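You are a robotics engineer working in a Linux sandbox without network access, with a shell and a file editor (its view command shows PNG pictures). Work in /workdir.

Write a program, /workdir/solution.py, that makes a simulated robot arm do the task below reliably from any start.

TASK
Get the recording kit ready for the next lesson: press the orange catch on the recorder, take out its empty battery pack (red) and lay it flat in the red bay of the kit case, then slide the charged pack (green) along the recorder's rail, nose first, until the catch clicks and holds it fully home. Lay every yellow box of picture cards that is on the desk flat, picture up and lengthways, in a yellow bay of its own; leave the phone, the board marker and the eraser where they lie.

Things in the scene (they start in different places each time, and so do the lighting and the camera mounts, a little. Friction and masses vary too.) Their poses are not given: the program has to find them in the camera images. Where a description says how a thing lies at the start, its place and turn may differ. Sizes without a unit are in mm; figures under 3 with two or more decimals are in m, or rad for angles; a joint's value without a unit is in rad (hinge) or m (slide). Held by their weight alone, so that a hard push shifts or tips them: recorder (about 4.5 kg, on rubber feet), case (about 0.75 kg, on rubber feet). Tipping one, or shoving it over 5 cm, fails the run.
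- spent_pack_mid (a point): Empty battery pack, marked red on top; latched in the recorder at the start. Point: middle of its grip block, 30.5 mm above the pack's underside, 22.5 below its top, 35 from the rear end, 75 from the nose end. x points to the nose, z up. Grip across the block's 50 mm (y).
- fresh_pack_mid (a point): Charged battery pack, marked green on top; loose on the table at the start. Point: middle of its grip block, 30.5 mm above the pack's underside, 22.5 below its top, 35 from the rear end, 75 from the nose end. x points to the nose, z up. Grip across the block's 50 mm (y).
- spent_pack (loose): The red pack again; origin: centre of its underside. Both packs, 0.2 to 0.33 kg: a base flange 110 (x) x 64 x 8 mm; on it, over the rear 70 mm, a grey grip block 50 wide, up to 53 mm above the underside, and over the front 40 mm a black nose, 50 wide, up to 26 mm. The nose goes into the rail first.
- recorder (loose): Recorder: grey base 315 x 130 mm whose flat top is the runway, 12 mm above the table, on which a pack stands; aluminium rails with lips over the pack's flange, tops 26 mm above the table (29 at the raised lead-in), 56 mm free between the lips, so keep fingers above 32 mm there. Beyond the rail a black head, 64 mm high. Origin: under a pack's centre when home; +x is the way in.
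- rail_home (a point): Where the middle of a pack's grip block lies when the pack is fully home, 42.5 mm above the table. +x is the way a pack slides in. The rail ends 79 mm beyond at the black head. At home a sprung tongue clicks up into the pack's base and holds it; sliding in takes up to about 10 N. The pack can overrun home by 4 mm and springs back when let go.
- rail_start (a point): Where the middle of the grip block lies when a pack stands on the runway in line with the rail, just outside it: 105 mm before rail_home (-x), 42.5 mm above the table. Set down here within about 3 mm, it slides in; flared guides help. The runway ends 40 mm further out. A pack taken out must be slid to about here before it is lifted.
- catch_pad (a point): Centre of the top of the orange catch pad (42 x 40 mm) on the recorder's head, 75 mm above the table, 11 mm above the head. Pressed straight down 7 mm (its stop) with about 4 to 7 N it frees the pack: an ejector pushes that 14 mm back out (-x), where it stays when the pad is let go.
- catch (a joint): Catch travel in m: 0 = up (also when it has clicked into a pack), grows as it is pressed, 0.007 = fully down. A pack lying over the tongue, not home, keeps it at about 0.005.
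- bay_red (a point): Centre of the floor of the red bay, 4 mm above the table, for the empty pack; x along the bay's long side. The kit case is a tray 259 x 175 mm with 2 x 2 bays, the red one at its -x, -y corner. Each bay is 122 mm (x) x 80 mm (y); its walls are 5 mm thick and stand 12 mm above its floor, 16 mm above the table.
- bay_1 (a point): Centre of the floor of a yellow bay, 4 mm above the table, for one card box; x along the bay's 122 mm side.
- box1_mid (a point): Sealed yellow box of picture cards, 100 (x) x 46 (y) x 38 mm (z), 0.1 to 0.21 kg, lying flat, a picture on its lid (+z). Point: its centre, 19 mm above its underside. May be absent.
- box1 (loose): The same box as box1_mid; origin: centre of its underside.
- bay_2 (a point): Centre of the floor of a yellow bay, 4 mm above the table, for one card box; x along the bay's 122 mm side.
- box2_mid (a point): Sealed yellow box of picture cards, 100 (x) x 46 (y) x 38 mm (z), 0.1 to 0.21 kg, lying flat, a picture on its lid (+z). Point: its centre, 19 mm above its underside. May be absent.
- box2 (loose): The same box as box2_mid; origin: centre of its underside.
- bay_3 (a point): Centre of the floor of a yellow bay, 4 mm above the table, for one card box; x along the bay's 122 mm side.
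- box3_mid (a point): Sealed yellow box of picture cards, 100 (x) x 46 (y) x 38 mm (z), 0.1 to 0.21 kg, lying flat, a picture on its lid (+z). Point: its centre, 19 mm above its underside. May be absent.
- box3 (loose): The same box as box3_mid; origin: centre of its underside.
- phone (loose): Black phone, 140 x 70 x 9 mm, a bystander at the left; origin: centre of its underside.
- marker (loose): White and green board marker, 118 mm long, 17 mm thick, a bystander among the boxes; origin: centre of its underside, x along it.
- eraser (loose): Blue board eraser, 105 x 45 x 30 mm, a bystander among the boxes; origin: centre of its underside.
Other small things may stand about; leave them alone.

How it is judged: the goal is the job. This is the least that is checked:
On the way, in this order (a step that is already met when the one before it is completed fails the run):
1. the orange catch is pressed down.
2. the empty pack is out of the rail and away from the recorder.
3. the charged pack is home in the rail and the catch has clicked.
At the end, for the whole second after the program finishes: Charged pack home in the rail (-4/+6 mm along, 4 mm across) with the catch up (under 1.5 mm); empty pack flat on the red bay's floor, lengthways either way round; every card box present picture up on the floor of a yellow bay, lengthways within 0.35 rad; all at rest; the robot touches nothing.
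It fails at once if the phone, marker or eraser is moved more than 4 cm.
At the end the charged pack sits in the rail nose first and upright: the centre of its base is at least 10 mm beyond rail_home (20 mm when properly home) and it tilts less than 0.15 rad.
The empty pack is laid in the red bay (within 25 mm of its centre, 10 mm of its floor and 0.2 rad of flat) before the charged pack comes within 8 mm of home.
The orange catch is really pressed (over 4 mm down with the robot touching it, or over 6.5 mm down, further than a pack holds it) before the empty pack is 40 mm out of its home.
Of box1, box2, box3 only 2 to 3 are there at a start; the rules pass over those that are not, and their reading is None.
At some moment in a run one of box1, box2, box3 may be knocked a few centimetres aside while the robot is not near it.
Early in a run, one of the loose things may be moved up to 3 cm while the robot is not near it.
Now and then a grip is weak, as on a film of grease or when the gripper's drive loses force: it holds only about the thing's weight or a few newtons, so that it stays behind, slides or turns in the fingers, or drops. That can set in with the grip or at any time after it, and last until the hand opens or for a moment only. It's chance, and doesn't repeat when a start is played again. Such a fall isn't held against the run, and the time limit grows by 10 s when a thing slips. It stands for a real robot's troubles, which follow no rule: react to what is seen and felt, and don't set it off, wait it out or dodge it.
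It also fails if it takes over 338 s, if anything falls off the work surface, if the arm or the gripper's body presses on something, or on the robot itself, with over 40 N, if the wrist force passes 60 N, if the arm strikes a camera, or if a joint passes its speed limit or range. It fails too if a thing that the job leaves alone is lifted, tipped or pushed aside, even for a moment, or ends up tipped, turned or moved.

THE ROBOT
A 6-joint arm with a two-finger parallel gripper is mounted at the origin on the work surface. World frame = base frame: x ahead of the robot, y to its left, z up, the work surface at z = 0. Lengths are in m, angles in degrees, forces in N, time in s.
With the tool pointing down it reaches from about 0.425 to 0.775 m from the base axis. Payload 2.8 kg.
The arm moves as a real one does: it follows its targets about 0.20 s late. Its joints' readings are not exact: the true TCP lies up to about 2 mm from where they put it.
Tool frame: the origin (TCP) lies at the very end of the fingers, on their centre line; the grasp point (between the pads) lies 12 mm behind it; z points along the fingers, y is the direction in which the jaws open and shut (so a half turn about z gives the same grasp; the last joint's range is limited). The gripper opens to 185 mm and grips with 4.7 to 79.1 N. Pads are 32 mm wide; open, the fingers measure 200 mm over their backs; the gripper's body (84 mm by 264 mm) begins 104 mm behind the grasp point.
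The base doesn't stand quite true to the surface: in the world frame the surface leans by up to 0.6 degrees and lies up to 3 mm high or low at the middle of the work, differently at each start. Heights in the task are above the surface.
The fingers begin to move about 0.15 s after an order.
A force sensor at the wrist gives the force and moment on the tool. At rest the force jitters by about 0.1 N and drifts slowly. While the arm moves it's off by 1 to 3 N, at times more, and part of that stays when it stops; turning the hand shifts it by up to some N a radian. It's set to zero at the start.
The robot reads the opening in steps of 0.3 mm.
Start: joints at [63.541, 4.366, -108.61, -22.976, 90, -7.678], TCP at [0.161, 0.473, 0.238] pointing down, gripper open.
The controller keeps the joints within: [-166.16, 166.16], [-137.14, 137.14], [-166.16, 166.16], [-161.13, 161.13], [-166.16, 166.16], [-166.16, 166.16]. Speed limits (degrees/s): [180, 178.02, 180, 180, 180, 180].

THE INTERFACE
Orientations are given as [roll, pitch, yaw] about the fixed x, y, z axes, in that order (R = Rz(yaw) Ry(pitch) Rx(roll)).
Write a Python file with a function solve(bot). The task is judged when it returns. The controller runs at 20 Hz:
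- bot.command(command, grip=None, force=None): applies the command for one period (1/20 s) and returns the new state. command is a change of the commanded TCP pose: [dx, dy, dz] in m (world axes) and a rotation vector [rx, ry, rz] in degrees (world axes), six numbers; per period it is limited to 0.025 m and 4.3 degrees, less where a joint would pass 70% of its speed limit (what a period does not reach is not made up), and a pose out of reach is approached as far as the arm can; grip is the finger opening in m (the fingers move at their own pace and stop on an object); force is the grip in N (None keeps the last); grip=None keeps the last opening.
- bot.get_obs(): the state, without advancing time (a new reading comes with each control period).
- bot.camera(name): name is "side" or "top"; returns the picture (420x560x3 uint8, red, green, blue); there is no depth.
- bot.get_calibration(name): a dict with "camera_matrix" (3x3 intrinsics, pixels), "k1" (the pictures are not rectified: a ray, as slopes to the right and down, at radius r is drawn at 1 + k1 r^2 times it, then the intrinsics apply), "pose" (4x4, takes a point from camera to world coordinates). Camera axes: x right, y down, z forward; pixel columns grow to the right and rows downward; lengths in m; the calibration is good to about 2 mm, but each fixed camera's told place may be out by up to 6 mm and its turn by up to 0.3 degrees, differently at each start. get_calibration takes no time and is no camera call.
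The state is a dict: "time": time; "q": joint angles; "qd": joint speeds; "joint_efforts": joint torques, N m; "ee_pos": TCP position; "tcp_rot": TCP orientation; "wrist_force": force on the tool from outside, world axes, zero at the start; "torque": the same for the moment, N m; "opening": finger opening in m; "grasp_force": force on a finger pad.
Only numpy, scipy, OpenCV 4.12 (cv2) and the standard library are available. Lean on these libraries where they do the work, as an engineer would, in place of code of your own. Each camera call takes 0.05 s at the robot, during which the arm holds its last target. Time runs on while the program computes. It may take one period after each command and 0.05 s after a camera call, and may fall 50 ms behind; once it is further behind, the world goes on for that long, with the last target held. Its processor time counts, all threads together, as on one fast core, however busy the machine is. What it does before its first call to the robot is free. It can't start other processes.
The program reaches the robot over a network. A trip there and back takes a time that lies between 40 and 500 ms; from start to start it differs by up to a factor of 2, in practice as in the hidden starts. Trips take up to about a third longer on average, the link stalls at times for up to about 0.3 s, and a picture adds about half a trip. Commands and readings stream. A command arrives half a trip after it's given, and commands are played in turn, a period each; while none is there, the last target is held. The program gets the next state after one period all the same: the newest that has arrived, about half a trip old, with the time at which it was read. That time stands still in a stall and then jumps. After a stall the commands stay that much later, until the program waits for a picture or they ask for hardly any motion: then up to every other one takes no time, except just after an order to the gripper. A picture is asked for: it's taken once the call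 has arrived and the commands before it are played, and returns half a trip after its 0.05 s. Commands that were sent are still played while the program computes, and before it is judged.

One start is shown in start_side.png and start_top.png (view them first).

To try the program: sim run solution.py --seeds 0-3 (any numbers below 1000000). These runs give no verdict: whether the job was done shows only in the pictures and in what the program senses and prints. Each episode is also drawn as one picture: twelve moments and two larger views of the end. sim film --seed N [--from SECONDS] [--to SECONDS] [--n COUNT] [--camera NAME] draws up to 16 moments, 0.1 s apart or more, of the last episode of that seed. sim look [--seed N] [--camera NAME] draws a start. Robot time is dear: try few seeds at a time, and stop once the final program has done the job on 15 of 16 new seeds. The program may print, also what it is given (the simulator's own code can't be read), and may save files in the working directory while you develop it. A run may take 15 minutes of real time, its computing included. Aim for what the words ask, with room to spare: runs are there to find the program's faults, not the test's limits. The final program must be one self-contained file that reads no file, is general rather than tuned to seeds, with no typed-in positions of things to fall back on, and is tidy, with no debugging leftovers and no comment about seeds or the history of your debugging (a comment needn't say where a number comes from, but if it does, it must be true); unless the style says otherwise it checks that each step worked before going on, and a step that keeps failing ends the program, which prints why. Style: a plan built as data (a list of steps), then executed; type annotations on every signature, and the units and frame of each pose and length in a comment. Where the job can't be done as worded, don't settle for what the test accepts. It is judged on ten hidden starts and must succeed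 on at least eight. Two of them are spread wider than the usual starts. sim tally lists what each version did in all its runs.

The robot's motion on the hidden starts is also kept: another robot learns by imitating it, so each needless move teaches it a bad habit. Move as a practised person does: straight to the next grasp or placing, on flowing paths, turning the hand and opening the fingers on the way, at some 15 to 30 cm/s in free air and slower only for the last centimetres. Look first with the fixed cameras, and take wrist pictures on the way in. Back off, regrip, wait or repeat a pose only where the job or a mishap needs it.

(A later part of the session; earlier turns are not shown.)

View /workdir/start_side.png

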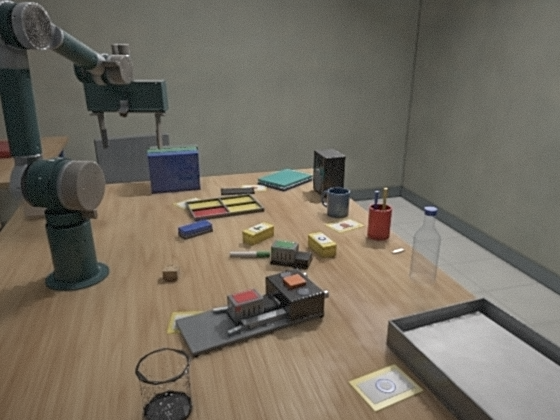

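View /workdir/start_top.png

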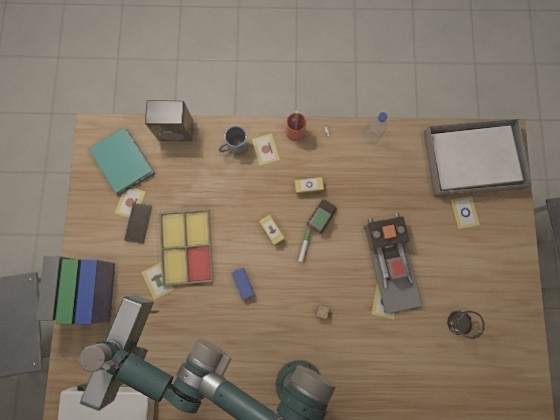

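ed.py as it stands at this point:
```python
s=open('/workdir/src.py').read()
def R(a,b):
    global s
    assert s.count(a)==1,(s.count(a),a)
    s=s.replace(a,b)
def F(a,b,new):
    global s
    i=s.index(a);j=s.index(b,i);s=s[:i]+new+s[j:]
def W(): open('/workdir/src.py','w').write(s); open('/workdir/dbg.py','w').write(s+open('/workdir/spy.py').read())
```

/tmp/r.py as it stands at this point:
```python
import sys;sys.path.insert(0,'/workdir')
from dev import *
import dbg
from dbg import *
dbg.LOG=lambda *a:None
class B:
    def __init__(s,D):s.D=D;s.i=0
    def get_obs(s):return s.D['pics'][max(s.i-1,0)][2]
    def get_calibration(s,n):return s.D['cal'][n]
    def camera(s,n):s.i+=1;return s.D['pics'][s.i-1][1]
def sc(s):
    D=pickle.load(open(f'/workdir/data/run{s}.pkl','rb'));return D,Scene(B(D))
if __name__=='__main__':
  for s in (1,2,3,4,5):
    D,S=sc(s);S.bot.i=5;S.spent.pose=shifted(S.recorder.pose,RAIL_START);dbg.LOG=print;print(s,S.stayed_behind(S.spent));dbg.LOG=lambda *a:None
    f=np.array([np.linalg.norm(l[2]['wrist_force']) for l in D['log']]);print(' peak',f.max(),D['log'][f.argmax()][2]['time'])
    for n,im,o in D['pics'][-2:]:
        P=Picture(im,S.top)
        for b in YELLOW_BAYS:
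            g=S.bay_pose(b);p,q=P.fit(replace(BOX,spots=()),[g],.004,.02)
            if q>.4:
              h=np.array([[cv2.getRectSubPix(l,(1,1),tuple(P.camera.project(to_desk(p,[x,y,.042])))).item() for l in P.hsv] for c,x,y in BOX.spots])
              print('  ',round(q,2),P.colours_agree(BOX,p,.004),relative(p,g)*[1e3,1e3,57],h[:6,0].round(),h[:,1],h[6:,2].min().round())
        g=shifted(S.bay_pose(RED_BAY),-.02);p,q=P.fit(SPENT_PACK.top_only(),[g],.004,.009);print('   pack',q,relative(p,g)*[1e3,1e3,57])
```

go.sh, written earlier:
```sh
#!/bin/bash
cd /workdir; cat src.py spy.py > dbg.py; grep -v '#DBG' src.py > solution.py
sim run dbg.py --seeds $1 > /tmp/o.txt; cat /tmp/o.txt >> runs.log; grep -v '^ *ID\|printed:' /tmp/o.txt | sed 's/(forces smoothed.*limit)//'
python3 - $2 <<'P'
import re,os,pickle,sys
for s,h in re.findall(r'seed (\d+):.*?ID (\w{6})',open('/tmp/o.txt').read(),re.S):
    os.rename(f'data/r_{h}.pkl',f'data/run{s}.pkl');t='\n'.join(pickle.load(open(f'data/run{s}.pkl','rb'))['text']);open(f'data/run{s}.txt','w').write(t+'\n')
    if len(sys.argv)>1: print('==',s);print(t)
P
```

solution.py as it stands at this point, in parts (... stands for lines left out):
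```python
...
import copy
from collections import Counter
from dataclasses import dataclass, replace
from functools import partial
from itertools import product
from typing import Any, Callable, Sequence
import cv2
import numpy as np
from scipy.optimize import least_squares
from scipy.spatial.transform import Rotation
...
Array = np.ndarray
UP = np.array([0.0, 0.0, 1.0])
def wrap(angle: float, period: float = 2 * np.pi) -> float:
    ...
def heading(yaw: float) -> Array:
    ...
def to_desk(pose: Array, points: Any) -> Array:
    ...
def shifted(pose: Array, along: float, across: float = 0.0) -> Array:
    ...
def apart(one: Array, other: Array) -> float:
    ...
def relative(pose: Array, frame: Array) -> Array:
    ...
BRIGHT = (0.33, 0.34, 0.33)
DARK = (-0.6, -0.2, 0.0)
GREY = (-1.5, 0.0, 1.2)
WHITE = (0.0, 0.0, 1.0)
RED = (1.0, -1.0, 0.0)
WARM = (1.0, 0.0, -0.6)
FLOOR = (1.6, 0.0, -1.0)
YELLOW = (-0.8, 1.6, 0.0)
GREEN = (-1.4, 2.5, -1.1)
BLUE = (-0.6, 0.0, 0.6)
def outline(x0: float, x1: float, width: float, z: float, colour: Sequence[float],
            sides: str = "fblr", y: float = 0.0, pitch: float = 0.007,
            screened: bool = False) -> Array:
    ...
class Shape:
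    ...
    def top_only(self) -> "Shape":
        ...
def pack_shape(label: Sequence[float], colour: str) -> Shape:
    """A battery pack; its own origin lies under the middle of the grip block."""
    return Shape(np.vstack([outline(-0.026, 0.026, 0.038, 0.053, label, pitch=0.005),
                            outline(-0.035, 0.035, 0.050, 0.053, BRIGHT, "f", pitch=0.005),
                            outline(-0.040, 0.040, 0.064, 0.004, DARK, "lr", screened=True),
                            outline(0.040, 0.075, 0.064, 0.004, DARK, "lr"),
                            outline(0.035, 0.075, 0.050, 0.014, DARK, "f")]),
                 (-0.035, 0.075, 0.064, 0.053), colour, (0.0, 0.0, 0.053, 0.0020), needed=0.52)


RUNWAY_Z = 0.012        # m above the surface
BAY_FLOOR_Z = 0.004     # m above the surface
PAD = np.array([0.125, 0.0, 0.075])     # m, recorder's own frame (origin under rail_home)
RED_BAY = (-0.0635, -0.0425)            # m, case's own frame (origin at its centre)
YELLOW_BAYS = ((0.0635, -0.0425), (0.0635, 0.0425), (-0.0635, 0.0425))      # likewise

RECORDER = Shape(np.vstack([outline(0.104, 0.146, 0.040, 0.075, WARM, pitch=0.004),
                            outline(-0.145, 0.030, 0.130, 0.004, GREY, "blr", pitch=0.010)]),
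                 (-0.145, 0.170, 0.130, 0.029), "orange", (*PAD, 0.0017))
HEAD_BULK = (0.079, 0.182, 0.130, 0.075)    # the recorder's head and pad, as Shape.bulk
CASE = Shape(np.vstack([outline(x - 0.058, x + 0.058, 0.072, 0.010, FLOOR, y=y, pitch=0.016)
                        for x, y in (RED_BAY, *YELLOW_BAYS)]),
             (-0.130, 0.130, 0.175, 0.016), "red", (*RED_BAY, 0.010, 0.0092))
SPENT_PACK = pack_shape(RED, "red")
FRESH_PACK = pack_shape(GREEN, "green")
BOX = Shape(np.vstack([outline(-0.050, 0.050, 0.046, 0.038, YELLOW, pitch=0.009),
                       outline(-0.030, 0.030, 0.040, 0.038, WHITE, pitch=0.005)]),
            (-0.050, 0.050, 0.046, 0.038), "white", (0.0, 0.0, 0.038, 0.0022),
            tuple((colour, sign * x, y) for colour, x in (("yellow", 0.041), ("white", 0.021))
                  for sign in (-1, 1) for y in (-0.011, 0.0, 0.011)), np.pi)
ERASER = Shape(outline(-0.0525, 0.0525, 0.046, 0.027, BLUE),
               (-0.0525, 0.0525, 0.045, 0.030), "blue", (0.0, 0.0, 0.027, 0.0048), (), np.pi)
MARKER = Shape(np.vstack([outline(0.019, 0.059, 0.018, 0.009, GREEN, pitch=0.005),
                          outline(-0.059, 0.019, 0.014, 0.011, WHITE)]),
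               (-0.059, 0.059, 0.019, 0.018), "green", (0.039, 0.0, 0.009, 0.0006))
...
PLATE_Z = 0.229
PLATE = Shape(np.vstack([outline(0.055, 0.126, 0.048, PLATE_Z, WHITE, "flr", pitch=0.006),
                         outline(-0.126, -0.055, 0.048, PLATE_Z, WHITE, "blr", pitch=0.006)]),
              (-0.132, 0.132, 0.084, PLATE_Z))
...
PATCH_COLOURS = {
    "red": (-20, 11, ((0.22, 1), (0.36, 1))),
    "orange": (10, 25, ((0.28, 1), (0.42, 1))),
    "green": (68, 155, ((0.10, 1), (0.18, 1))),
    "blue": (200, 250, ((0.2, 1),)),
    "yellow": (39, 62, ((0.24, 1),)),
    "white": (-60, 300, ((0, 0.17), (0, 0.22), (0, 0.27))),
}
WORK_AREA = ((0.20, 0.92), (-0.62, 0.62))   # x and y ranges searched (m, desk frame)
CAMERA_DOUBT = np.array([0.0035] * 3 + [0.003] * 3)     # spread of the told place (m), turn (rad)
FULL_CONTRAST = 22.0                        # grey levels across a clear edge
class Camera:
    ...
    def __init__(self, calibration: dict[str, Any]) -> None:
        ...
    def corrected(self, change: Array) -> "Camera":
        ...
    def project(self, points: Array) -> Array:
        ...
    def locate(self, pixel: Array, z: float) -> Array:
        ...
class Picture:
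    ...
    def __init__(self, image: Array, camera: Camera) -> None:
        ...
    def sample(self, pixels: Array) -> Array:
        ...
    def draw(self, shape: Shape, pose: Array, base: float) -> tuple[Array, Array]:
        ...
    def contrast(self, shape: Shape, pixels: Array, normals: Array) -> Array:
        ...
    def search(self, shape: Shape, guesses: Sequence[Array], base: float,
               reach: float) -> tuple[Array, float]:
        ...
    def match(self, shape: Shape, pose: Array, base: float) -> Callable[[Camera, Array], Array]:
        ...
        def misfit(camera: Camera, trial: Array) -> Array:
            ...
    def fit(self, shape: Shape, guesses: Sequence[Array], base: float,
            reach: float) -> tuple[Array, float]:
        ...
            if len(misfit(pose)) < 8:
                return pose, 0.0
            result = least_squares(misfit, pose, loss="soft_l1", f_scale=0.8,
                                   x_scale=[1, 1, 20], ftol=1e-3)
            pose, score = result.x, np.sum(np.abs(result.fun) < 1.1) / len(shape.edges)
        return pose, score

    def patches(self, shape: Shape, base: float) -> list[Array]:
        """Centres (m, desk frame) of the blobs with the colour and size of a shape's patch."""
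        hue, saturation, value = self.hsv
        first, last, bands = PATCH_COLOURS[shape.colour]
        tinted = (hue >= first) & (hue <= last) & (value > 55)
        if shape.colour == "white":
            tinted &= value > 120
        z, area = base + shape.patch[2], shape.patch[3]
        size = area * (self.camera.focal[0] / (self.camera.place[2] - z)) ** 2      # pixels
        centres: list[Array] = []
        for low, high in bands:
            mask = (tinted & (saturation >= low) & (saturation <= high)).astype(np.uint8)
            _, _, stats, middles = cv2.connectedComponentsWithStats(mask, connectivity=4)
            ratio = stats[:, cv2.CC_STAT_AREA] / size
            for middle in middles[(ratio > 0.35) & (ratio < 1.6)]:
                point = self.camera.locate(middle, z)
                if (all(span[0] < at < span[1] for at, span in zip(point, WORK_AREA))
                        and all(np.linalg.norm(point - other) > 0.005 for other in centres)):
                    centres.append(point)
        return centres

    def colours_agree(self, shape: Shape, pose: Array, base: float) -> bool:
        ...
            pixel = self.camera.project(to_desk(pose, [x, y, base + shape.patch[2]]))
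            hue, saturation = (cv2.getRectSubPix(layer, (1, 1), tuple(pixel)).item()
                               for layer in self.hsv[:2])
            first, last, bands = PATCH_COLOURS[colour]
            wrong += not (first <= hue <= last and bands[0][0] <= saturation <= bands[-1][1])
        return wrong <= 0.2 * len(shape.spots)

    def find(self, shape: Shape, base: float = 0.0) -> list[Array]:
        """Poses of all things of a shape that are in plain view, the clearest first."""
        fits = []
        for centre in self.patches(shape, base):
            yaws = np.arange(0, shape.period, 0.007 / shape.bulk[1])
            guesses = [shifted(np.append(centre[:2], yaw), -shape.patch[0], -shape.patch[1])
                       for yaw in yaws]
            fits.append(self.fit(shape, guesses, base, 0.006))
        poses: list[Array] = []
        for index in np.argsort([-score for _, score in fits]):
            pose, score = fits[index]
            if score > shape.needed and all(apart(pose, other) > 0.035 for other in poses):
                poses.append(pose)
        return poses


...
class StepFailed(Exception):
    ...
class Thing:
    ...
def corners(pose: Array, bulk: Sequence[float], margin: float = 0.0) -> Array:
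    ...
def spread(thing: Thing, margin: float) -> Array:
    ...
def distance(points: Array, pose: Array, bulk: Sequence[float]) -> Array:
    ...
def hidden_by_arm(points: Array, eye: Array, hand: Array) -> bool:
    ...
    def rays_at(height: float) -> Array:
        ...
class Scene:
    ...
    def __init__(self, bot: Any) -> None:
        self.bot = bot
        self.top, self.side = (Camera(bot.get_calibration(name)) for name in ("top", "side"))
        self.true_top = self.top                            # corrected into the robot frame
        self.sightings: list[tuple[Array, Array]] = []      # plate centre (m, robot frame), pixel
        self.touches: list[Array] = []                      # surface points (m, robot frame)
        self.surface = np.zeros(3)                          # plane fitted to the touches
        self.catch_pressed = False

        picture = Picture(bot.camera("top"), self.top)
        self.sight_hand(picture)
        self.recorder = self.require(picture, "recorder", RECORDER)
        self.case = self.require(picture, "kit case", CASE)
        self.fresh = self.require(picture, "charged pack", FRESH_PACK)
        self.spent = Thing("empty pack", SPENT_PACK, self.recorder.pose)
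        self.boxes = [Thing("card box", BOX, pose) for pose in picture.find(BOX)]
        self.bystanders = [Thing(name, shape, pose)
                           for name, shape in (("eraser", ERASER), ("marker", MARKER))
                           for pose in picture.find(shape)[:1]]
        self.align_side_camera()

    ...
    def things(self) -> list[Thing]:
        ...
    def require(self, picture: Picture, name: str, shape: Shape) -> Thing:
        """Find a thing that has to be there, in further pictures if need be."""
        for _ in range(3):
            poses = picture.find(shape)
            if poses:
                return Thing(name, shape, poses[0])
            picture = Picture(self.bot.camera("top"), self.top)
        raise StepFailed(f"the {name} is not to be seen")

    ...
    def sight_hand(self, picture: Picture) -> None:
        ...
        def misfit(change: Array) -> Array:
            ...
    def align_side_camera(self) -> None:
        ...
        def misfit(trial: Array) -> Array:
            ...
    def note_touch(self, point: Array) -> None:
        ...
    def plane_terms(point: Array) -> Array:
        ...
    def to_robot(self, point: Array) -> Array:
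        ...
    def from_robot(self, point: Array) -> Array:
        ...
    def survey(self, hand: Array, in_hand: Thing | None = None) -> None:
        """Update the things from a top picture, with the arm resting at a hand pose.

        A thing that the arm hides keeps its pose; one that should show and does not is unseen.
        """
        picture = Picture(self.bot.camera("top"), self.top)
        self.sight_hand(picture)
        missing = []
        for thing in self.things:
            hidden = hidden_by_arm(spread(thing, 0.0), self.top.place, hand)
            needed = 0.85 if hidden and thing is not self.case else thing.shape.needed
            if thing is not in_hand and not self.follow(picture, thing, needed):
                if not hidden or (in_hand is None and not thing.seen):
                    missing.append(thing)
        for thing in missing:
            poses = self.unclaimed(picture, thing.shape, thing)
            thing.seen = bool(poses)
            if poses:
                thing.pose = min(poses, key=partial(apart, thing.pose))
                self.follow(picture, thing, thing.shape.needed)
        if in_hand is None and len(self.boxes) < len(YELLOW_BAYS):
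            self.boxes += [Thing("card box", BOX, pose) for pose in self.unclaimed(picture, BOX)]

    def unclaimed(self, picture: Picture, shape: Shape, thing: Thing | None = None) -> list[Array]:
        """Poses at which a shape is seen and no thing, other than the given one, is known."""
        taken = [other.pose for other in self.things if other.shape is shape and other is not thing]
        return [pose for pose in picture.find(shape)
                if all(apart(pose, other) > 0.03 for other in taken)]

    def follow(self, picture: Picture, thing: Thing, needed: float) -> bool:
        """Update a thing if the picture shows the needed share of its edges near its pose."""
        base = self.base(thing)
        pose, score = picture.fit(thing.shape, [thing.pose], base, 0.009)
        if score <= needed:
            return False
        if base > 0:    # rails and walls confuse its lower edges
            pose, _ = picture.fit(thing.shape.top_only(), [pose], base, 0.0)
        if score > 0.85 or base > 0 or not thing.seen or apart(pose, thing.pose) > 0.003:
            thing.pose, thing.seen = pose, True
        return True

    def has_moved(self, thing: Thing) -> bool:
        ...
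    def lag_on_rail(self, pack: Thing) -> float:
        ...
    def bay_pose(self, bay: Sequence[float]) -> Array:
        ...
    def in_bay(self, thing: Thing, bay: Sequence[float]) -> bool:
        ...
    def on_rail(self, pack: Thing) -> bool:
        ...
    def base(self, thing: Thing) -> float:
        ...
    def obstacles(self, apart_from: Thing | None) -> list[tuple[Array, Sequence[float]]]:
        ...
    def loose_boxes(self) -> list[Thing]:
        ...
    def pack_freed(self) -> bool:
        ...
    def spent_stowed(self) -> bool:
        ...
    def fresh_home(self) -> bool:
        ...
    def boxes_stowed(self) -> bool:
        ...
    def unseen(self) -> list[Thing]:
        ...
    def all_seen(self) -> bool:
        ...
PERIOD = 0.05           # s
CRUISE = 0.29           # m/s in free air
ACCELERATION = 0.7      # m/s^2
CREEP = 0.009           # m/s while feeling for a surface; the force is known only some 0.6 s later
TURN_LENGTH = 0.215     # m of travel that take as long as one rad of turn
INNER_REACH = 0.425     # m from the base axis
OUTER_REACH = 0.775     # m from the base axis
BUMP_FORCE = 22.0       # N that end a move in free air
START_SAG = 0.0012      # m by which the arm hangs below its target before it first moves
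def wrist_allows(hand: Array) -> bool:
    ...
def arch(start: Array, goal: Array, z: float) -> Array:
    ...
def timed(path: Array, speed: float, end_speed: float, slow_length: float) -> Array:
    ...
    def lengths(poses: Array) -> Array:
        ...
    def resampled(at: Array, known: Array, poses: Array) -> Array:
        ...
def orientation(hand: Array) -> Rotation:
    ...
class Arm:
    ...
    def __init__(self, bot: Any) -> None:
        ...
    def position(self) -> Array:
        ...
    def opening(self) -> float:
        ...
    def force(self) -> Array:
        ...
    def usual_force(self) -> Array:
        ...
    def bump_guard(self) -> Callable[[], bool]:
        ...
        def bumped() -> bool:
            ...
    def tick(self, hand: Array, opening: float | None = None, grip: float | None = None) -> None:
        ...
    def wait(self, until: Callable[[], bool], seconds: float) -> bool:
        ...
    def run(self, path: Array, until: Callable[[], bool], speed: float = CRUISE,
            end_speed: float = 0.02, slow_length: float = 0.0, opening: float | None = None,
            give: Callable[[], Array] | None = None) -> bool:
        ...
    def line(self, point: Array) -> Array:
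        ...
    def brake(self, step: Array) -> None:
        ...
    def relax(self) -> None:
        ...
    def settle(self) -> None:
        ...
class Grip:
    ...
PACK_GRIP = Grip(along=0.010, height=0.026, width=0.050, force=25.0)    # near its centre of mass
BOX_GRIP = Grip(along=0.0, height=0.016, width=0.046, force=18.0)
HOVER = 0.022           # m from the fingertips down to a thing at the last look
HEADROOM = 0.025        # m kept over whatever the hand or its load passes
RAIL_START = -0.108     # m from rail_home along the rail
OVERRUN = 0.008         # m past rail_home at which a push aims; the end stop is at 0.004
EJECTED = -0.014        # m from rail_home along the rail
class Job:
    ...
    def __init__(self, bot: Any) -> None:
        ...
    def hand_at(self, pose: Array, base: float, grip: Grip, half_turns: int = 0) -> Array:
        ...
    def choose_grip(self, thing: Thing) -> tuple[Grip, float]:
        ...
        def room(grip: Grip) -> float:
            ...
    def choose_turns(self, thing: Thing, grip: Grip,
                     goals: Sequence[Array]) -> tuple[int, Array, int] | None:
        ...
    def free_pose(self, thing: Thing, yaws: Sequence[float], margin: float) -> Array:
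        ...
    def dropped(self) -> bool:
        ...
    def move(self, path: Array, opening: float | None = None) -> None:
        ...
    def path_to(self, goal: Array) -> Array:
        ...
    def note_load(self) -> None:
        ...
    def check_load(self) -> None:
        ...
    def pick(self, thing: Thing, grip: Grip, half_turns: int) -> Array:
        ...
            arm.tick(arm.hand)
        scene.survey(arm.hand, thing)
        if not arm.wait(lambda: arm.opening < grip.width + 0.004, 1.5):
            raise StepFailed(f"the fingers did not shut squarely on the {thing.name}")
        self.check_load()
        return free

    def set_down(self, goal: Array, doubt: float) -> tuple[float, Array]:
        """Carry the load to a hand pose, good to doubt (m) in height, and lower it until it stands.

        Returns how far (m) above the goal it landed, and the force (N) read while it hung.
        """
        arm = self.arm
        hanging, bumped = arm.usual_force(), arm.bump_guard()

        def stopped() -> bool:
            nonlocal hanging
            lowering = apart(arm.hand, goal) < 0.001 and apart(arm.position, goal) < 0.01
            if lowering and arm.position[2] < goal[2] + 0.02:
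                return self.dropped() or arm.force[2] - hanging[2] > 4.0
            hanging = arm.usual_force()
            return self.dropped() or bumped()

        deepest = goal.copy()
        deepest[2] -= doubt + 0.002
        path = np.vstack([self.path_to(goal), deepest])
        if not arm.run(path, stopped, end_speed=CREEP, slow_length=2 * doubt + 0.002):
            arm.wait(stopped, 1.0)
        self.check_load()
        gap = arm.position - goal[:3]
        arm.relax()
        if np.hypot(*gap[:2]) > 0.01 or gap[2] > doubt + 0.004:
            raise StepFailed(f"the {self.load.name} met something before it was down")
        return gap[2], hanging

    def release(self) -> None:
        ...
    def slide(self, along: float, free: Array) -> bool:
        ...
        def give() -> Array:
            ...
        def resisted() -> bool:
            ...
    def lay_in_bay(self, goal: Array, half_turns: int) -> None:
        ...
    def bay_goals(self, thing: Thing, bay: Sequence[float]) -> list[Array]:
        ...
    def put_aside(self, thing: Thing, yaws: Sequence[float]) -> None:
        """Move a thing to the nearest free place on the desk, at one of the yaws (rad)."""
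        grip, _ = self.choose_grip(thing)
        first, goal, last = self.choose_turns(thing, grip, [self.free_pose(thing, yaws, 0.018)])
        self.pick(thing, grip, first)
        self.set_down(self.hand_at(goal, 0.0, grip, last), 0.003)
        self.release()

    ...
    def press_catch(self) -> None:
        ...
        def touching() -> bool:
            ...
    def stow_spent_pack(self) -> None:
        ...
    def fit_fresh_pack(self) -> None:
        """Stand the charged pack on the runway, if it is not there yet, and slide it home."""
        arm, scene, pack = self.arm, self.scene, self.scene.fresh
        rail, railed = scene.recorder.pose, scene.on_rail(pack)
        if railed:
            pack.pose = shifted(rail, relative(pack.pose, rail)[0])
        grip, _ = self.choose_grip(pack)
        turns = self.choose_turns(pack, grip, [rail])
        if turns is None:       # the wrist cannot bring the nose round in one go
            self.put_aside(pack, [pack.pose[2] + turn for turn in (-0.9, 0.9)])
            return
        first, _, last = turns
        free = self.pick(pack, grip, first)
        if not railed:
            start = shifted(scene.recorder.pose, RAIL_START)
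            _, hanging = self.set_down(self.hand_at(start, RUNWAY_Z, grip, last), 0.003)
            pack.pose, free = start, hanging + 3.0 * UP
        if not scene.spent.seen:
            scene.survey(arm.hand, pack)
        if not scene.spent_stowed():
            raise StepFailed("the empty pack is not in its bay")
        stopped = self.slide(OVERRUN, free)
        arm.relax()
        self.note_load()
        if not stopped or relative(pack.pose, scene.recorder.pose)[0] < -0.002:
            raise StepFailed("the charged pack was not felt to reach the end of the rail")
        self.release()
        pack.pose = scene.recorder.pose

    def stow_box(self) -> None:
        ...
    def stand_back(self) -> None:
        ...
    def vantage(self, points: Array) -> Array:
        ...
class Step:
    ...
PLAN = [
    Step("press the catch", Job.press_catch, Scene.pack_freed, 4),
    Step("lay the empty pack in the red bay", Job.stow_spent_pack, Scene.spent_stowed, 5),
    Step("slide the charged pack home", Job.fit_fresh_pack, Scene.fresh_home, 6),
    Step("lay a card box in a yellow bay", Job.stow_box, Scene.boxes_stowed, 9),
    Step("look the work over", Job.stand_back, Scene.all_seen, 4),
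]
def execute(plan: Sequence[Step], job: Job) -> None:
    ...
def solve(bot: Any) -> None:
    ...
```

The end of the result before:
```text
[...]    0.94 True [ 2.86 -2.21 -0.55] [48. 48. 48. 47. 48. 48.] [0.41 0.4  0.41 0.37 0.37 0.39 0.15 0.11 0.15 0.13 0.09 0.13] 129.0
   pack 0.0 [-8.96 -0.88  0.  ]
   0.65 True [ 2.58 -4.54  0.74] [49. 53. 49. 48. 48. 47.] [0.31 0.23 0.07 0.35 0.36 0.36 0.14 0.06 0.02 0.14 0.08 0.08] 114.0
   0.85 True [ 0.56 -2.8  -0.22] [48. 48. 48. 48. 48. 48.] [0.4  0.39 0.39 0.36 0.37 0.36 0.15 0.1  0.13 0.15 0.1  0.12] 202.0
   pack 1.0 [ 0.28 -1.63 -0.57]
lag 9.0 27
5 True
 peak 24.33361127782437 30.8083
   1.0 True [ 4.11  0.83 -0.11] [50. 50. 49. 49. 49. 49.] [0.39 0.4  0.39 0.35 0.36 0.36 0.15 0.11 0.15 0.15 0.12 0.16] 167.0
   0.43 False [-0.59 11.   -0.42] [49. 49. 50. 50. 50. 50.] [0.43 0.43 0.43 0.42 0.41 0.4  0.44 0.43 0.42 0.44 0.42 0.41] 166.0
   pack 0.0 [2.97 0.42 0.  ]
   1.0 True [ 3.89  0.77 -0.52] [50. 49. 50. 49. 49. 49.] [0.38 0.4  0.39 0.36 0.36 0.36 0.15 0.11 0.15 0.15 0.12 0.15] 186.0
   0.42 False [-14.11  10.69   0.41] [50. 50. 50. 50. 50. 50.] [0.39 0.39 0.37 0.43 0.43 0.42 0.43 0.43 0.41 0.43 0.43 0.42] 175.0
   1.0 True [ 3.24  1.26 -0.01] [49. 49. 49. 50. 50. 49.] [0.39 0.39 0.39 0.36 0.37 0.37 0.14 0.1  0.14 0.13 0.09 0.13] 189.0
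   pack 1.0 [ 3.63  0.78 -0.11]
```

```bash
cd /workdir; python3 - <<'E'
from ed import *
R('''            self.arm.wait(lambda: apart(self.arm.position, self.arm.hand) < 0.015, 0.5)
            pack.pose = shifted(rail, RAIL_START)
            if scene.stayed_behind(pack):''','''            if scene.stayed_behind(pack, grip.along):''')
R('''    def stayed_behind(self, pack: Thing) -> bool:
        """Whether the side camera fails to show a drawn pack's rear end where the hand took it."""
        picture = Picture(self.bot.camera("side"), self.side)
''','''    def stayed_behind(self, pack: Thing, gripped_at: float) -> bool:
        """Whether the side camera shows that a pack, gripped at its x (m), lags the hand."""
        picture = Picture(self.bot.camera("side"), self.side)
        hand = relative(self.from_robot(self.bot.get_obs()["ee_pos"]), self.recorder.pose)
        pack.pose = shifted(self.recorder.pose, hand[0] - gripped_at)
''')
R('''    def find(self, shape: Shape, base: float = 0.0) -> list[Array]:
        """Poses of all things of a shape that are in plain view, the clearest first."""''','''    def find(self, shape: Shape) -> list[tuple[Array, float]]:
        """Pose and score of everything in view that looks like a shape, the clearest first."""''')
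R("self.patches(shape, base):","self.patches(shape):")
R("def patches(self, shape: Shape, base: float)","def patches(self, shape: Shape)")
R("z, area = base + shape.patch[2], shape.patch[3]","z, area = shape.patch[2:]")
F("            fits.append(self.fit(","\n\n# ------",'''            fits.append(self.fit(shape, guesses, 0.0, 0.006))
        found: list[tuple[Array, float]] = []
        for pose, score in sorted(fits, key=lambda fit: -fit[1]):
            if score > shape.needed and all(apart(pose, other) > 0.035 for other, _ in found):
                found.append((pose, score))
        return found
''')
R("for y in (-0.011, 0.0, 0.011)), np.pi)","for y in (-0.011, 0.0, 0.011)), np.pi, needed=0.48)\nCARD_SCORE = 0.68       # a loose picture card, fitted as a box, scores less than this")
R('''        self.boxes = [Thing("card box", BOX, pose) for pose in picture.find(BOX)]
''','''        self.boxes: list[Thing] = []
''')
R('''for pose in picture.find(shape)[:1]]
''','''for pose, _ in picture.find(shape)[:1]]
        self.add_boxes(picture)
''')
R('''            poses = picture.find(shape)
            if poses:
                return Thing(name, shape, poses[0])''','''            for pose, _ in picture.find(shape):
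                return Thing(name, shape, pose)''')
F("        if in_hand is None and len(self.boxes)","    def follow",'''        if in_hand is None:
            self.add_boxes(picture)

    def add_boxes(self, picture: Picture) -> None:
        """Take note of boxes that are not known yet."""
        room = len(YELLOW_BAYS) - len(self.boxes)
        if room:
            self.boxes += [Thing("card box", BOX, pose) for pose in self.unclaimed(picture, BOX)[:room]]

    def unclaimed(self, picture: Picture, shape: Shape, thing: Thing | None = None) -> list[Array]:
        """Poses at which a shape is seen and no thing, other than the given one, is known."""
        taken = [other.pose for other in self.things if other.shape is shape and other is not thing]
        return [pose for pose, score in picture.find(shape)
                if all(apart(pose, other) > 0.03 for other in taken)
                and (shape is not BOX or score > CARD_SCORE
                     or distance(pose, self.case.pose, CASE.bulk) < 0)]

''')
R('''def set_down(self, goal: Array, doubt: float) ->''','''def set_down(self, goal: Array, doubt: float = 0.003) ->''')
R("gap[2] > doubt + 0.004","gap[2] > 0.006 + doubt / 2")
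R("grip, last), 0.003)\n        self.release","grip, last))\n        self.release")
R("grip, last), 0.003)","grip, last))")
W()
E
python3 - <<'E'
import sys;sys.path.insert(0,'/tmp')
from r import *
for s in (1,2,3,4,5):
    D,S=sc(s)
    for i in (3,4): S.bot.i=i;S.sight_hand(Picture(S.bot.camera('top'),S.top))
    dbg.LOG=print;print(s,S.stayed_behind(S.spent,.01));dbg.LOG=lambda *a:None
E
./go.sh 6-9 v | grep -v 'plate\| pick \|touch \|gripped\|STEP'
```

```text
lag 3.0 38
1 False
lag 5.0 80
2 False
lag 6.0 42
3 True
lag 4.0 54
4 False
lag 7.0 27
5 True
seed 6: ran (69.42 s, 0.78 s of it while the program computed)
  peaks : {'wrist_N': 34.33, 'joint_speed': 0.54}
    Trying to lay the empty pack in the red bay: the empty pack slid in the fingers.
    Trying to slide the charged pack home: the charged pack slipped out of the fingers.
    Trying to slide the charged pack home: the charged pack was not felt to reach the end of the rail.
    The kit is ready.
seed 7: ran (55.0 s, 0.65 s of it while the program computed)
  peaks : {'wrist_N': 28.97, 'joint_speed': 0.56}
    Trying to lay a card box in a yellow bay: the card box has been moved.
    The kit is ready.
seed 8: ran (51.33 s, 1.12 s of it while the program computed)
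  peaks : {'wrist_N': 28.01, 'joint_speed': 0.55}
    Trying to lay the empty pack in the red bay: the empty pack slid in the fingers.
    The kit is ready.
seed 9: ran (50.37 s, 0.85 s of it while the program computed)
  peaks : {'wrist_N': 44.37, 'joint_speed': 0.56}
    Trying to slide the charged pack home: the charged pack was not felt to reach the end of the rail.
    The kit is ready.
seed 6 drawn, picture: /workdir/pics/film_35_6.png
seed 7 drawn, picture: /workdir/pics/film_35_7.png
seed 8 drawn, picture: /workdir/pics/film_35_8.png
seed 9 drawn, picture: /workdir/pics/film_35_9.png
4 run
== 6
  3.92 side recorder 0.85 0.91 [  3.   24.  -17.1]
  5.71 press 7.133570313228532 23.158889447389825
  8.97 slid [34.35 -1.83 -0.46] [ 2.43 -0.42 10.1 ]
  9.50 lag 6.0 44
 12.51 saw empty pack [-2.68  0.25  0.01] [-2.66  0.42] 1.0
 19.41 landed [ 0.23 -0.47  1.08] [-0.68  2.41  5.37]
 20.40 missing card box True [ 0.64 -0.09  2.17]
 23.66 side charged pack 0.87 0.89 [ 0.   -3.   -8.55]
 25.03 saw empty pack [ 3.19 -3.34  0.19] [ 3.05 -3.47] 1.0
 28.72 saw charged pack [-17.63  -2.08   4.15] [  5.63 -16.84] 0.87
 30.38 side charged pack 0.7 0.74 [  0.    -9.   -25.65]
 34.58 landed [ 0.3  -0.4   1.34] [-0.78 -2.75  5.76]
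 38.32 slid [-0.94 -0.71  0.37] [-6.34 -0.92  1.69]
 41.40 saw charged pack [-6.66  0.05  0.53] [-6.65  0.47] 1.0
 44.17 side card box 0.48 0.52 [-51.    45.    -8.55]
 49.02 landed [ 0.56 -0.2   1.6 ] [-1.05  2.69  4.72]
 52.05 side card box 0.57 0.6 [-6. -3.  0.]
 53.38 saw card box [-1.11  1.66  0.41] [ 1.04 -1.7 ] 0.99
 56.40 landed [0.73 0.26 2.72] [0.69 2.9  5.64]
 59.73 side card box 0.54 0.54 [0. 0. 0.]
 61.00 saw card box [-1.17  2.09  0.37] [ 1.08 -2.14] 1.0
 64.66 landed [ 0.27 -0.1   0.09] [-1.17  2.95  5.77]
 67.93 saw card box [0.15 1.31 0.27] [-0.2 -1.3] 1.0
== 7
  5.02 side recorder 1.0
  7.03 press 7.189707480188448 21.95571413325418
 10.22 slid [24.62 -2.87 -0.62] [ 1.38 -0.04  5.38]
 10.64 lag 5.0 57
 14.49 landed [0.33 0.44 3.57] [-1.15 -1.75  4.17]
 17.66 side charged pack 0.87 0.88 [ 0.   -3.   -8.55]
 18.89 saw empty pack [2.38 2.09 0.1 ] [2.17 2.31] 1.0
 22.00 landed [ 0.87 -0.04 -0.7 ] [-0.05  1.06  6.12]
 25.15 slid [-1.57  0.94 -0.62] [-12.13   2.06   8.04]
 27.79 side card box 0.98
 29.05 saw charged pack [ 1.84  0.4  -0.1 ] [1.88 0.15] 1.0
 32.15 landed [0.69 0.68 2.11] [-1.9  -1.84  5.37]
 34.66 side card box 0.02 0.92 [-51.   -27.    -8.55]
 37.02 saw card box [-3.11 -2.6  -0.41] [2.85 2.88] 0.92
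 37.17 missing card box True [0.45 0.14 2.13]
 38.75 side card box 0.88
 43.08 landed [0.59 0.75 0.49] [-1.27 -0.84  4.45]
 46.12 side card box 0.85 0.9 [0.   6.   8.55]
 47.30 saw card box [-1.74 -1.12 -0.21] [1.63 1.29] 1.0
 50.28 landed [0.48 0.77 0.44] [-1.17 -1.44  5.08]
 53.55 saw card box [ 0.44  2.47 -0.67] [0.2 2.5] 0.71
== 8
  3.92 side recorder 0.96
  5.81 press 7.511247357957954 21.741721660154845
  8.88 slid [26.54  3.54 -0.17] [2.77 1.1  8.32]
  9.26 lag 14.0 6
 12.29 saw empty pack [-2.63  0.18 -0.65] [-2.63 -0.16] 1.0
 14.43 missing card box False [0.46 0.01 2.34]
 18.99 landed [ 1.15 -1.07  0.51] [-0.41  2.01  4.47]
 19.68 missing card box True [0.47 0.08 2.37]
 22.66 side charged pack 0.87 0.9 [-3.   -3.    8.55]
 23.90 saw empty pack [ 1.03 -0.6  -1.62] [ 1.   -0.64] 0.98
 27.47 landed [0.59 0.46 1.85] [-1.17 -2.24  5.52]
 30.53 slid [-2.59 -1.04  1.67] [-15.04  -3.95   5.9 ]
 33.02 side card box 0.69 0.69 [-3.  0.  0.]
 34.18 saw charged pack [ 0.81 -1.03  0.65] [ 0.94 -0.92] 1.0
 37.81 landed [0.41 0.01 0.67] [-1.95  3.16  7.39]
 41.60 side card box 0.79 0.79 [ 3. -3.  0.]
 42.77 saw kit case [-1.37  1.48 -0.98] [-1.31  1.53] 0.86
 42.77 saw card box [-0.67  1.73  0.69] [ 0.6  -1.76] 0.72
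 46.70 landed [0.58 0.2  1.05] [-1.68  2.97  5.9 ]
 49.87 saw card box [-0.45  0.52  0.08] [ 0.43 -0.54] 0.86
== 9
  4.72 side recorder 1.0
  6.56 press 7.350454494218949 21.48899606701251
  9.68 slid [23.72  6.26  0.21] [3.34 4.83 8.56]
 10.04 lag 5.0 40
 14.42 landed [ 0.45  0.38 -1.48] [-0.65 -0.99  4.68]
 17.75 side charged pack 0.92
 18.93 saw empty pack [ 1.7   0.1  -1.47] [1.67 0.31] 0.98
 23.18 landed [ 0.45 -0.24  2.96] [0.15 1.19 4.32]
 23.99 slid [-104.17  -18.51    2.06] [-27.85  12.13  29.62]
 27.04 saw charged pack [-6.48 -1.3   0.83] [-6.17 -2.38] 1.0
 31.59 slid [-3.51  1.68 -0.75] [-12.6    2.19   4.37]
 34.21 side card box 0.89
 35.35 saw charged pack [ 1.96  2.38 -0.89] [1.52 2.69] 1.0
 35.45 missing card box True [0.69 0.14 1.55]
 39.12 landed [ 0.39  0.34 -0.53] [-0.54 -2.18  5.19]
 39.73 missing card box True [0.65 0.17 1.57]
 41.88 side card box 0.96
 43.05 saw card box [-0.31  0.24 -0.74] [ 0.33 -0.2 ] 0.93
 45.91 landed [0.48 0.09 1.17] [-2.42 -2.01  6.34]
 48.80 saw card box [ 0.18 -0.3  -0.62] [ 0.22 -0.28] 0.97
```

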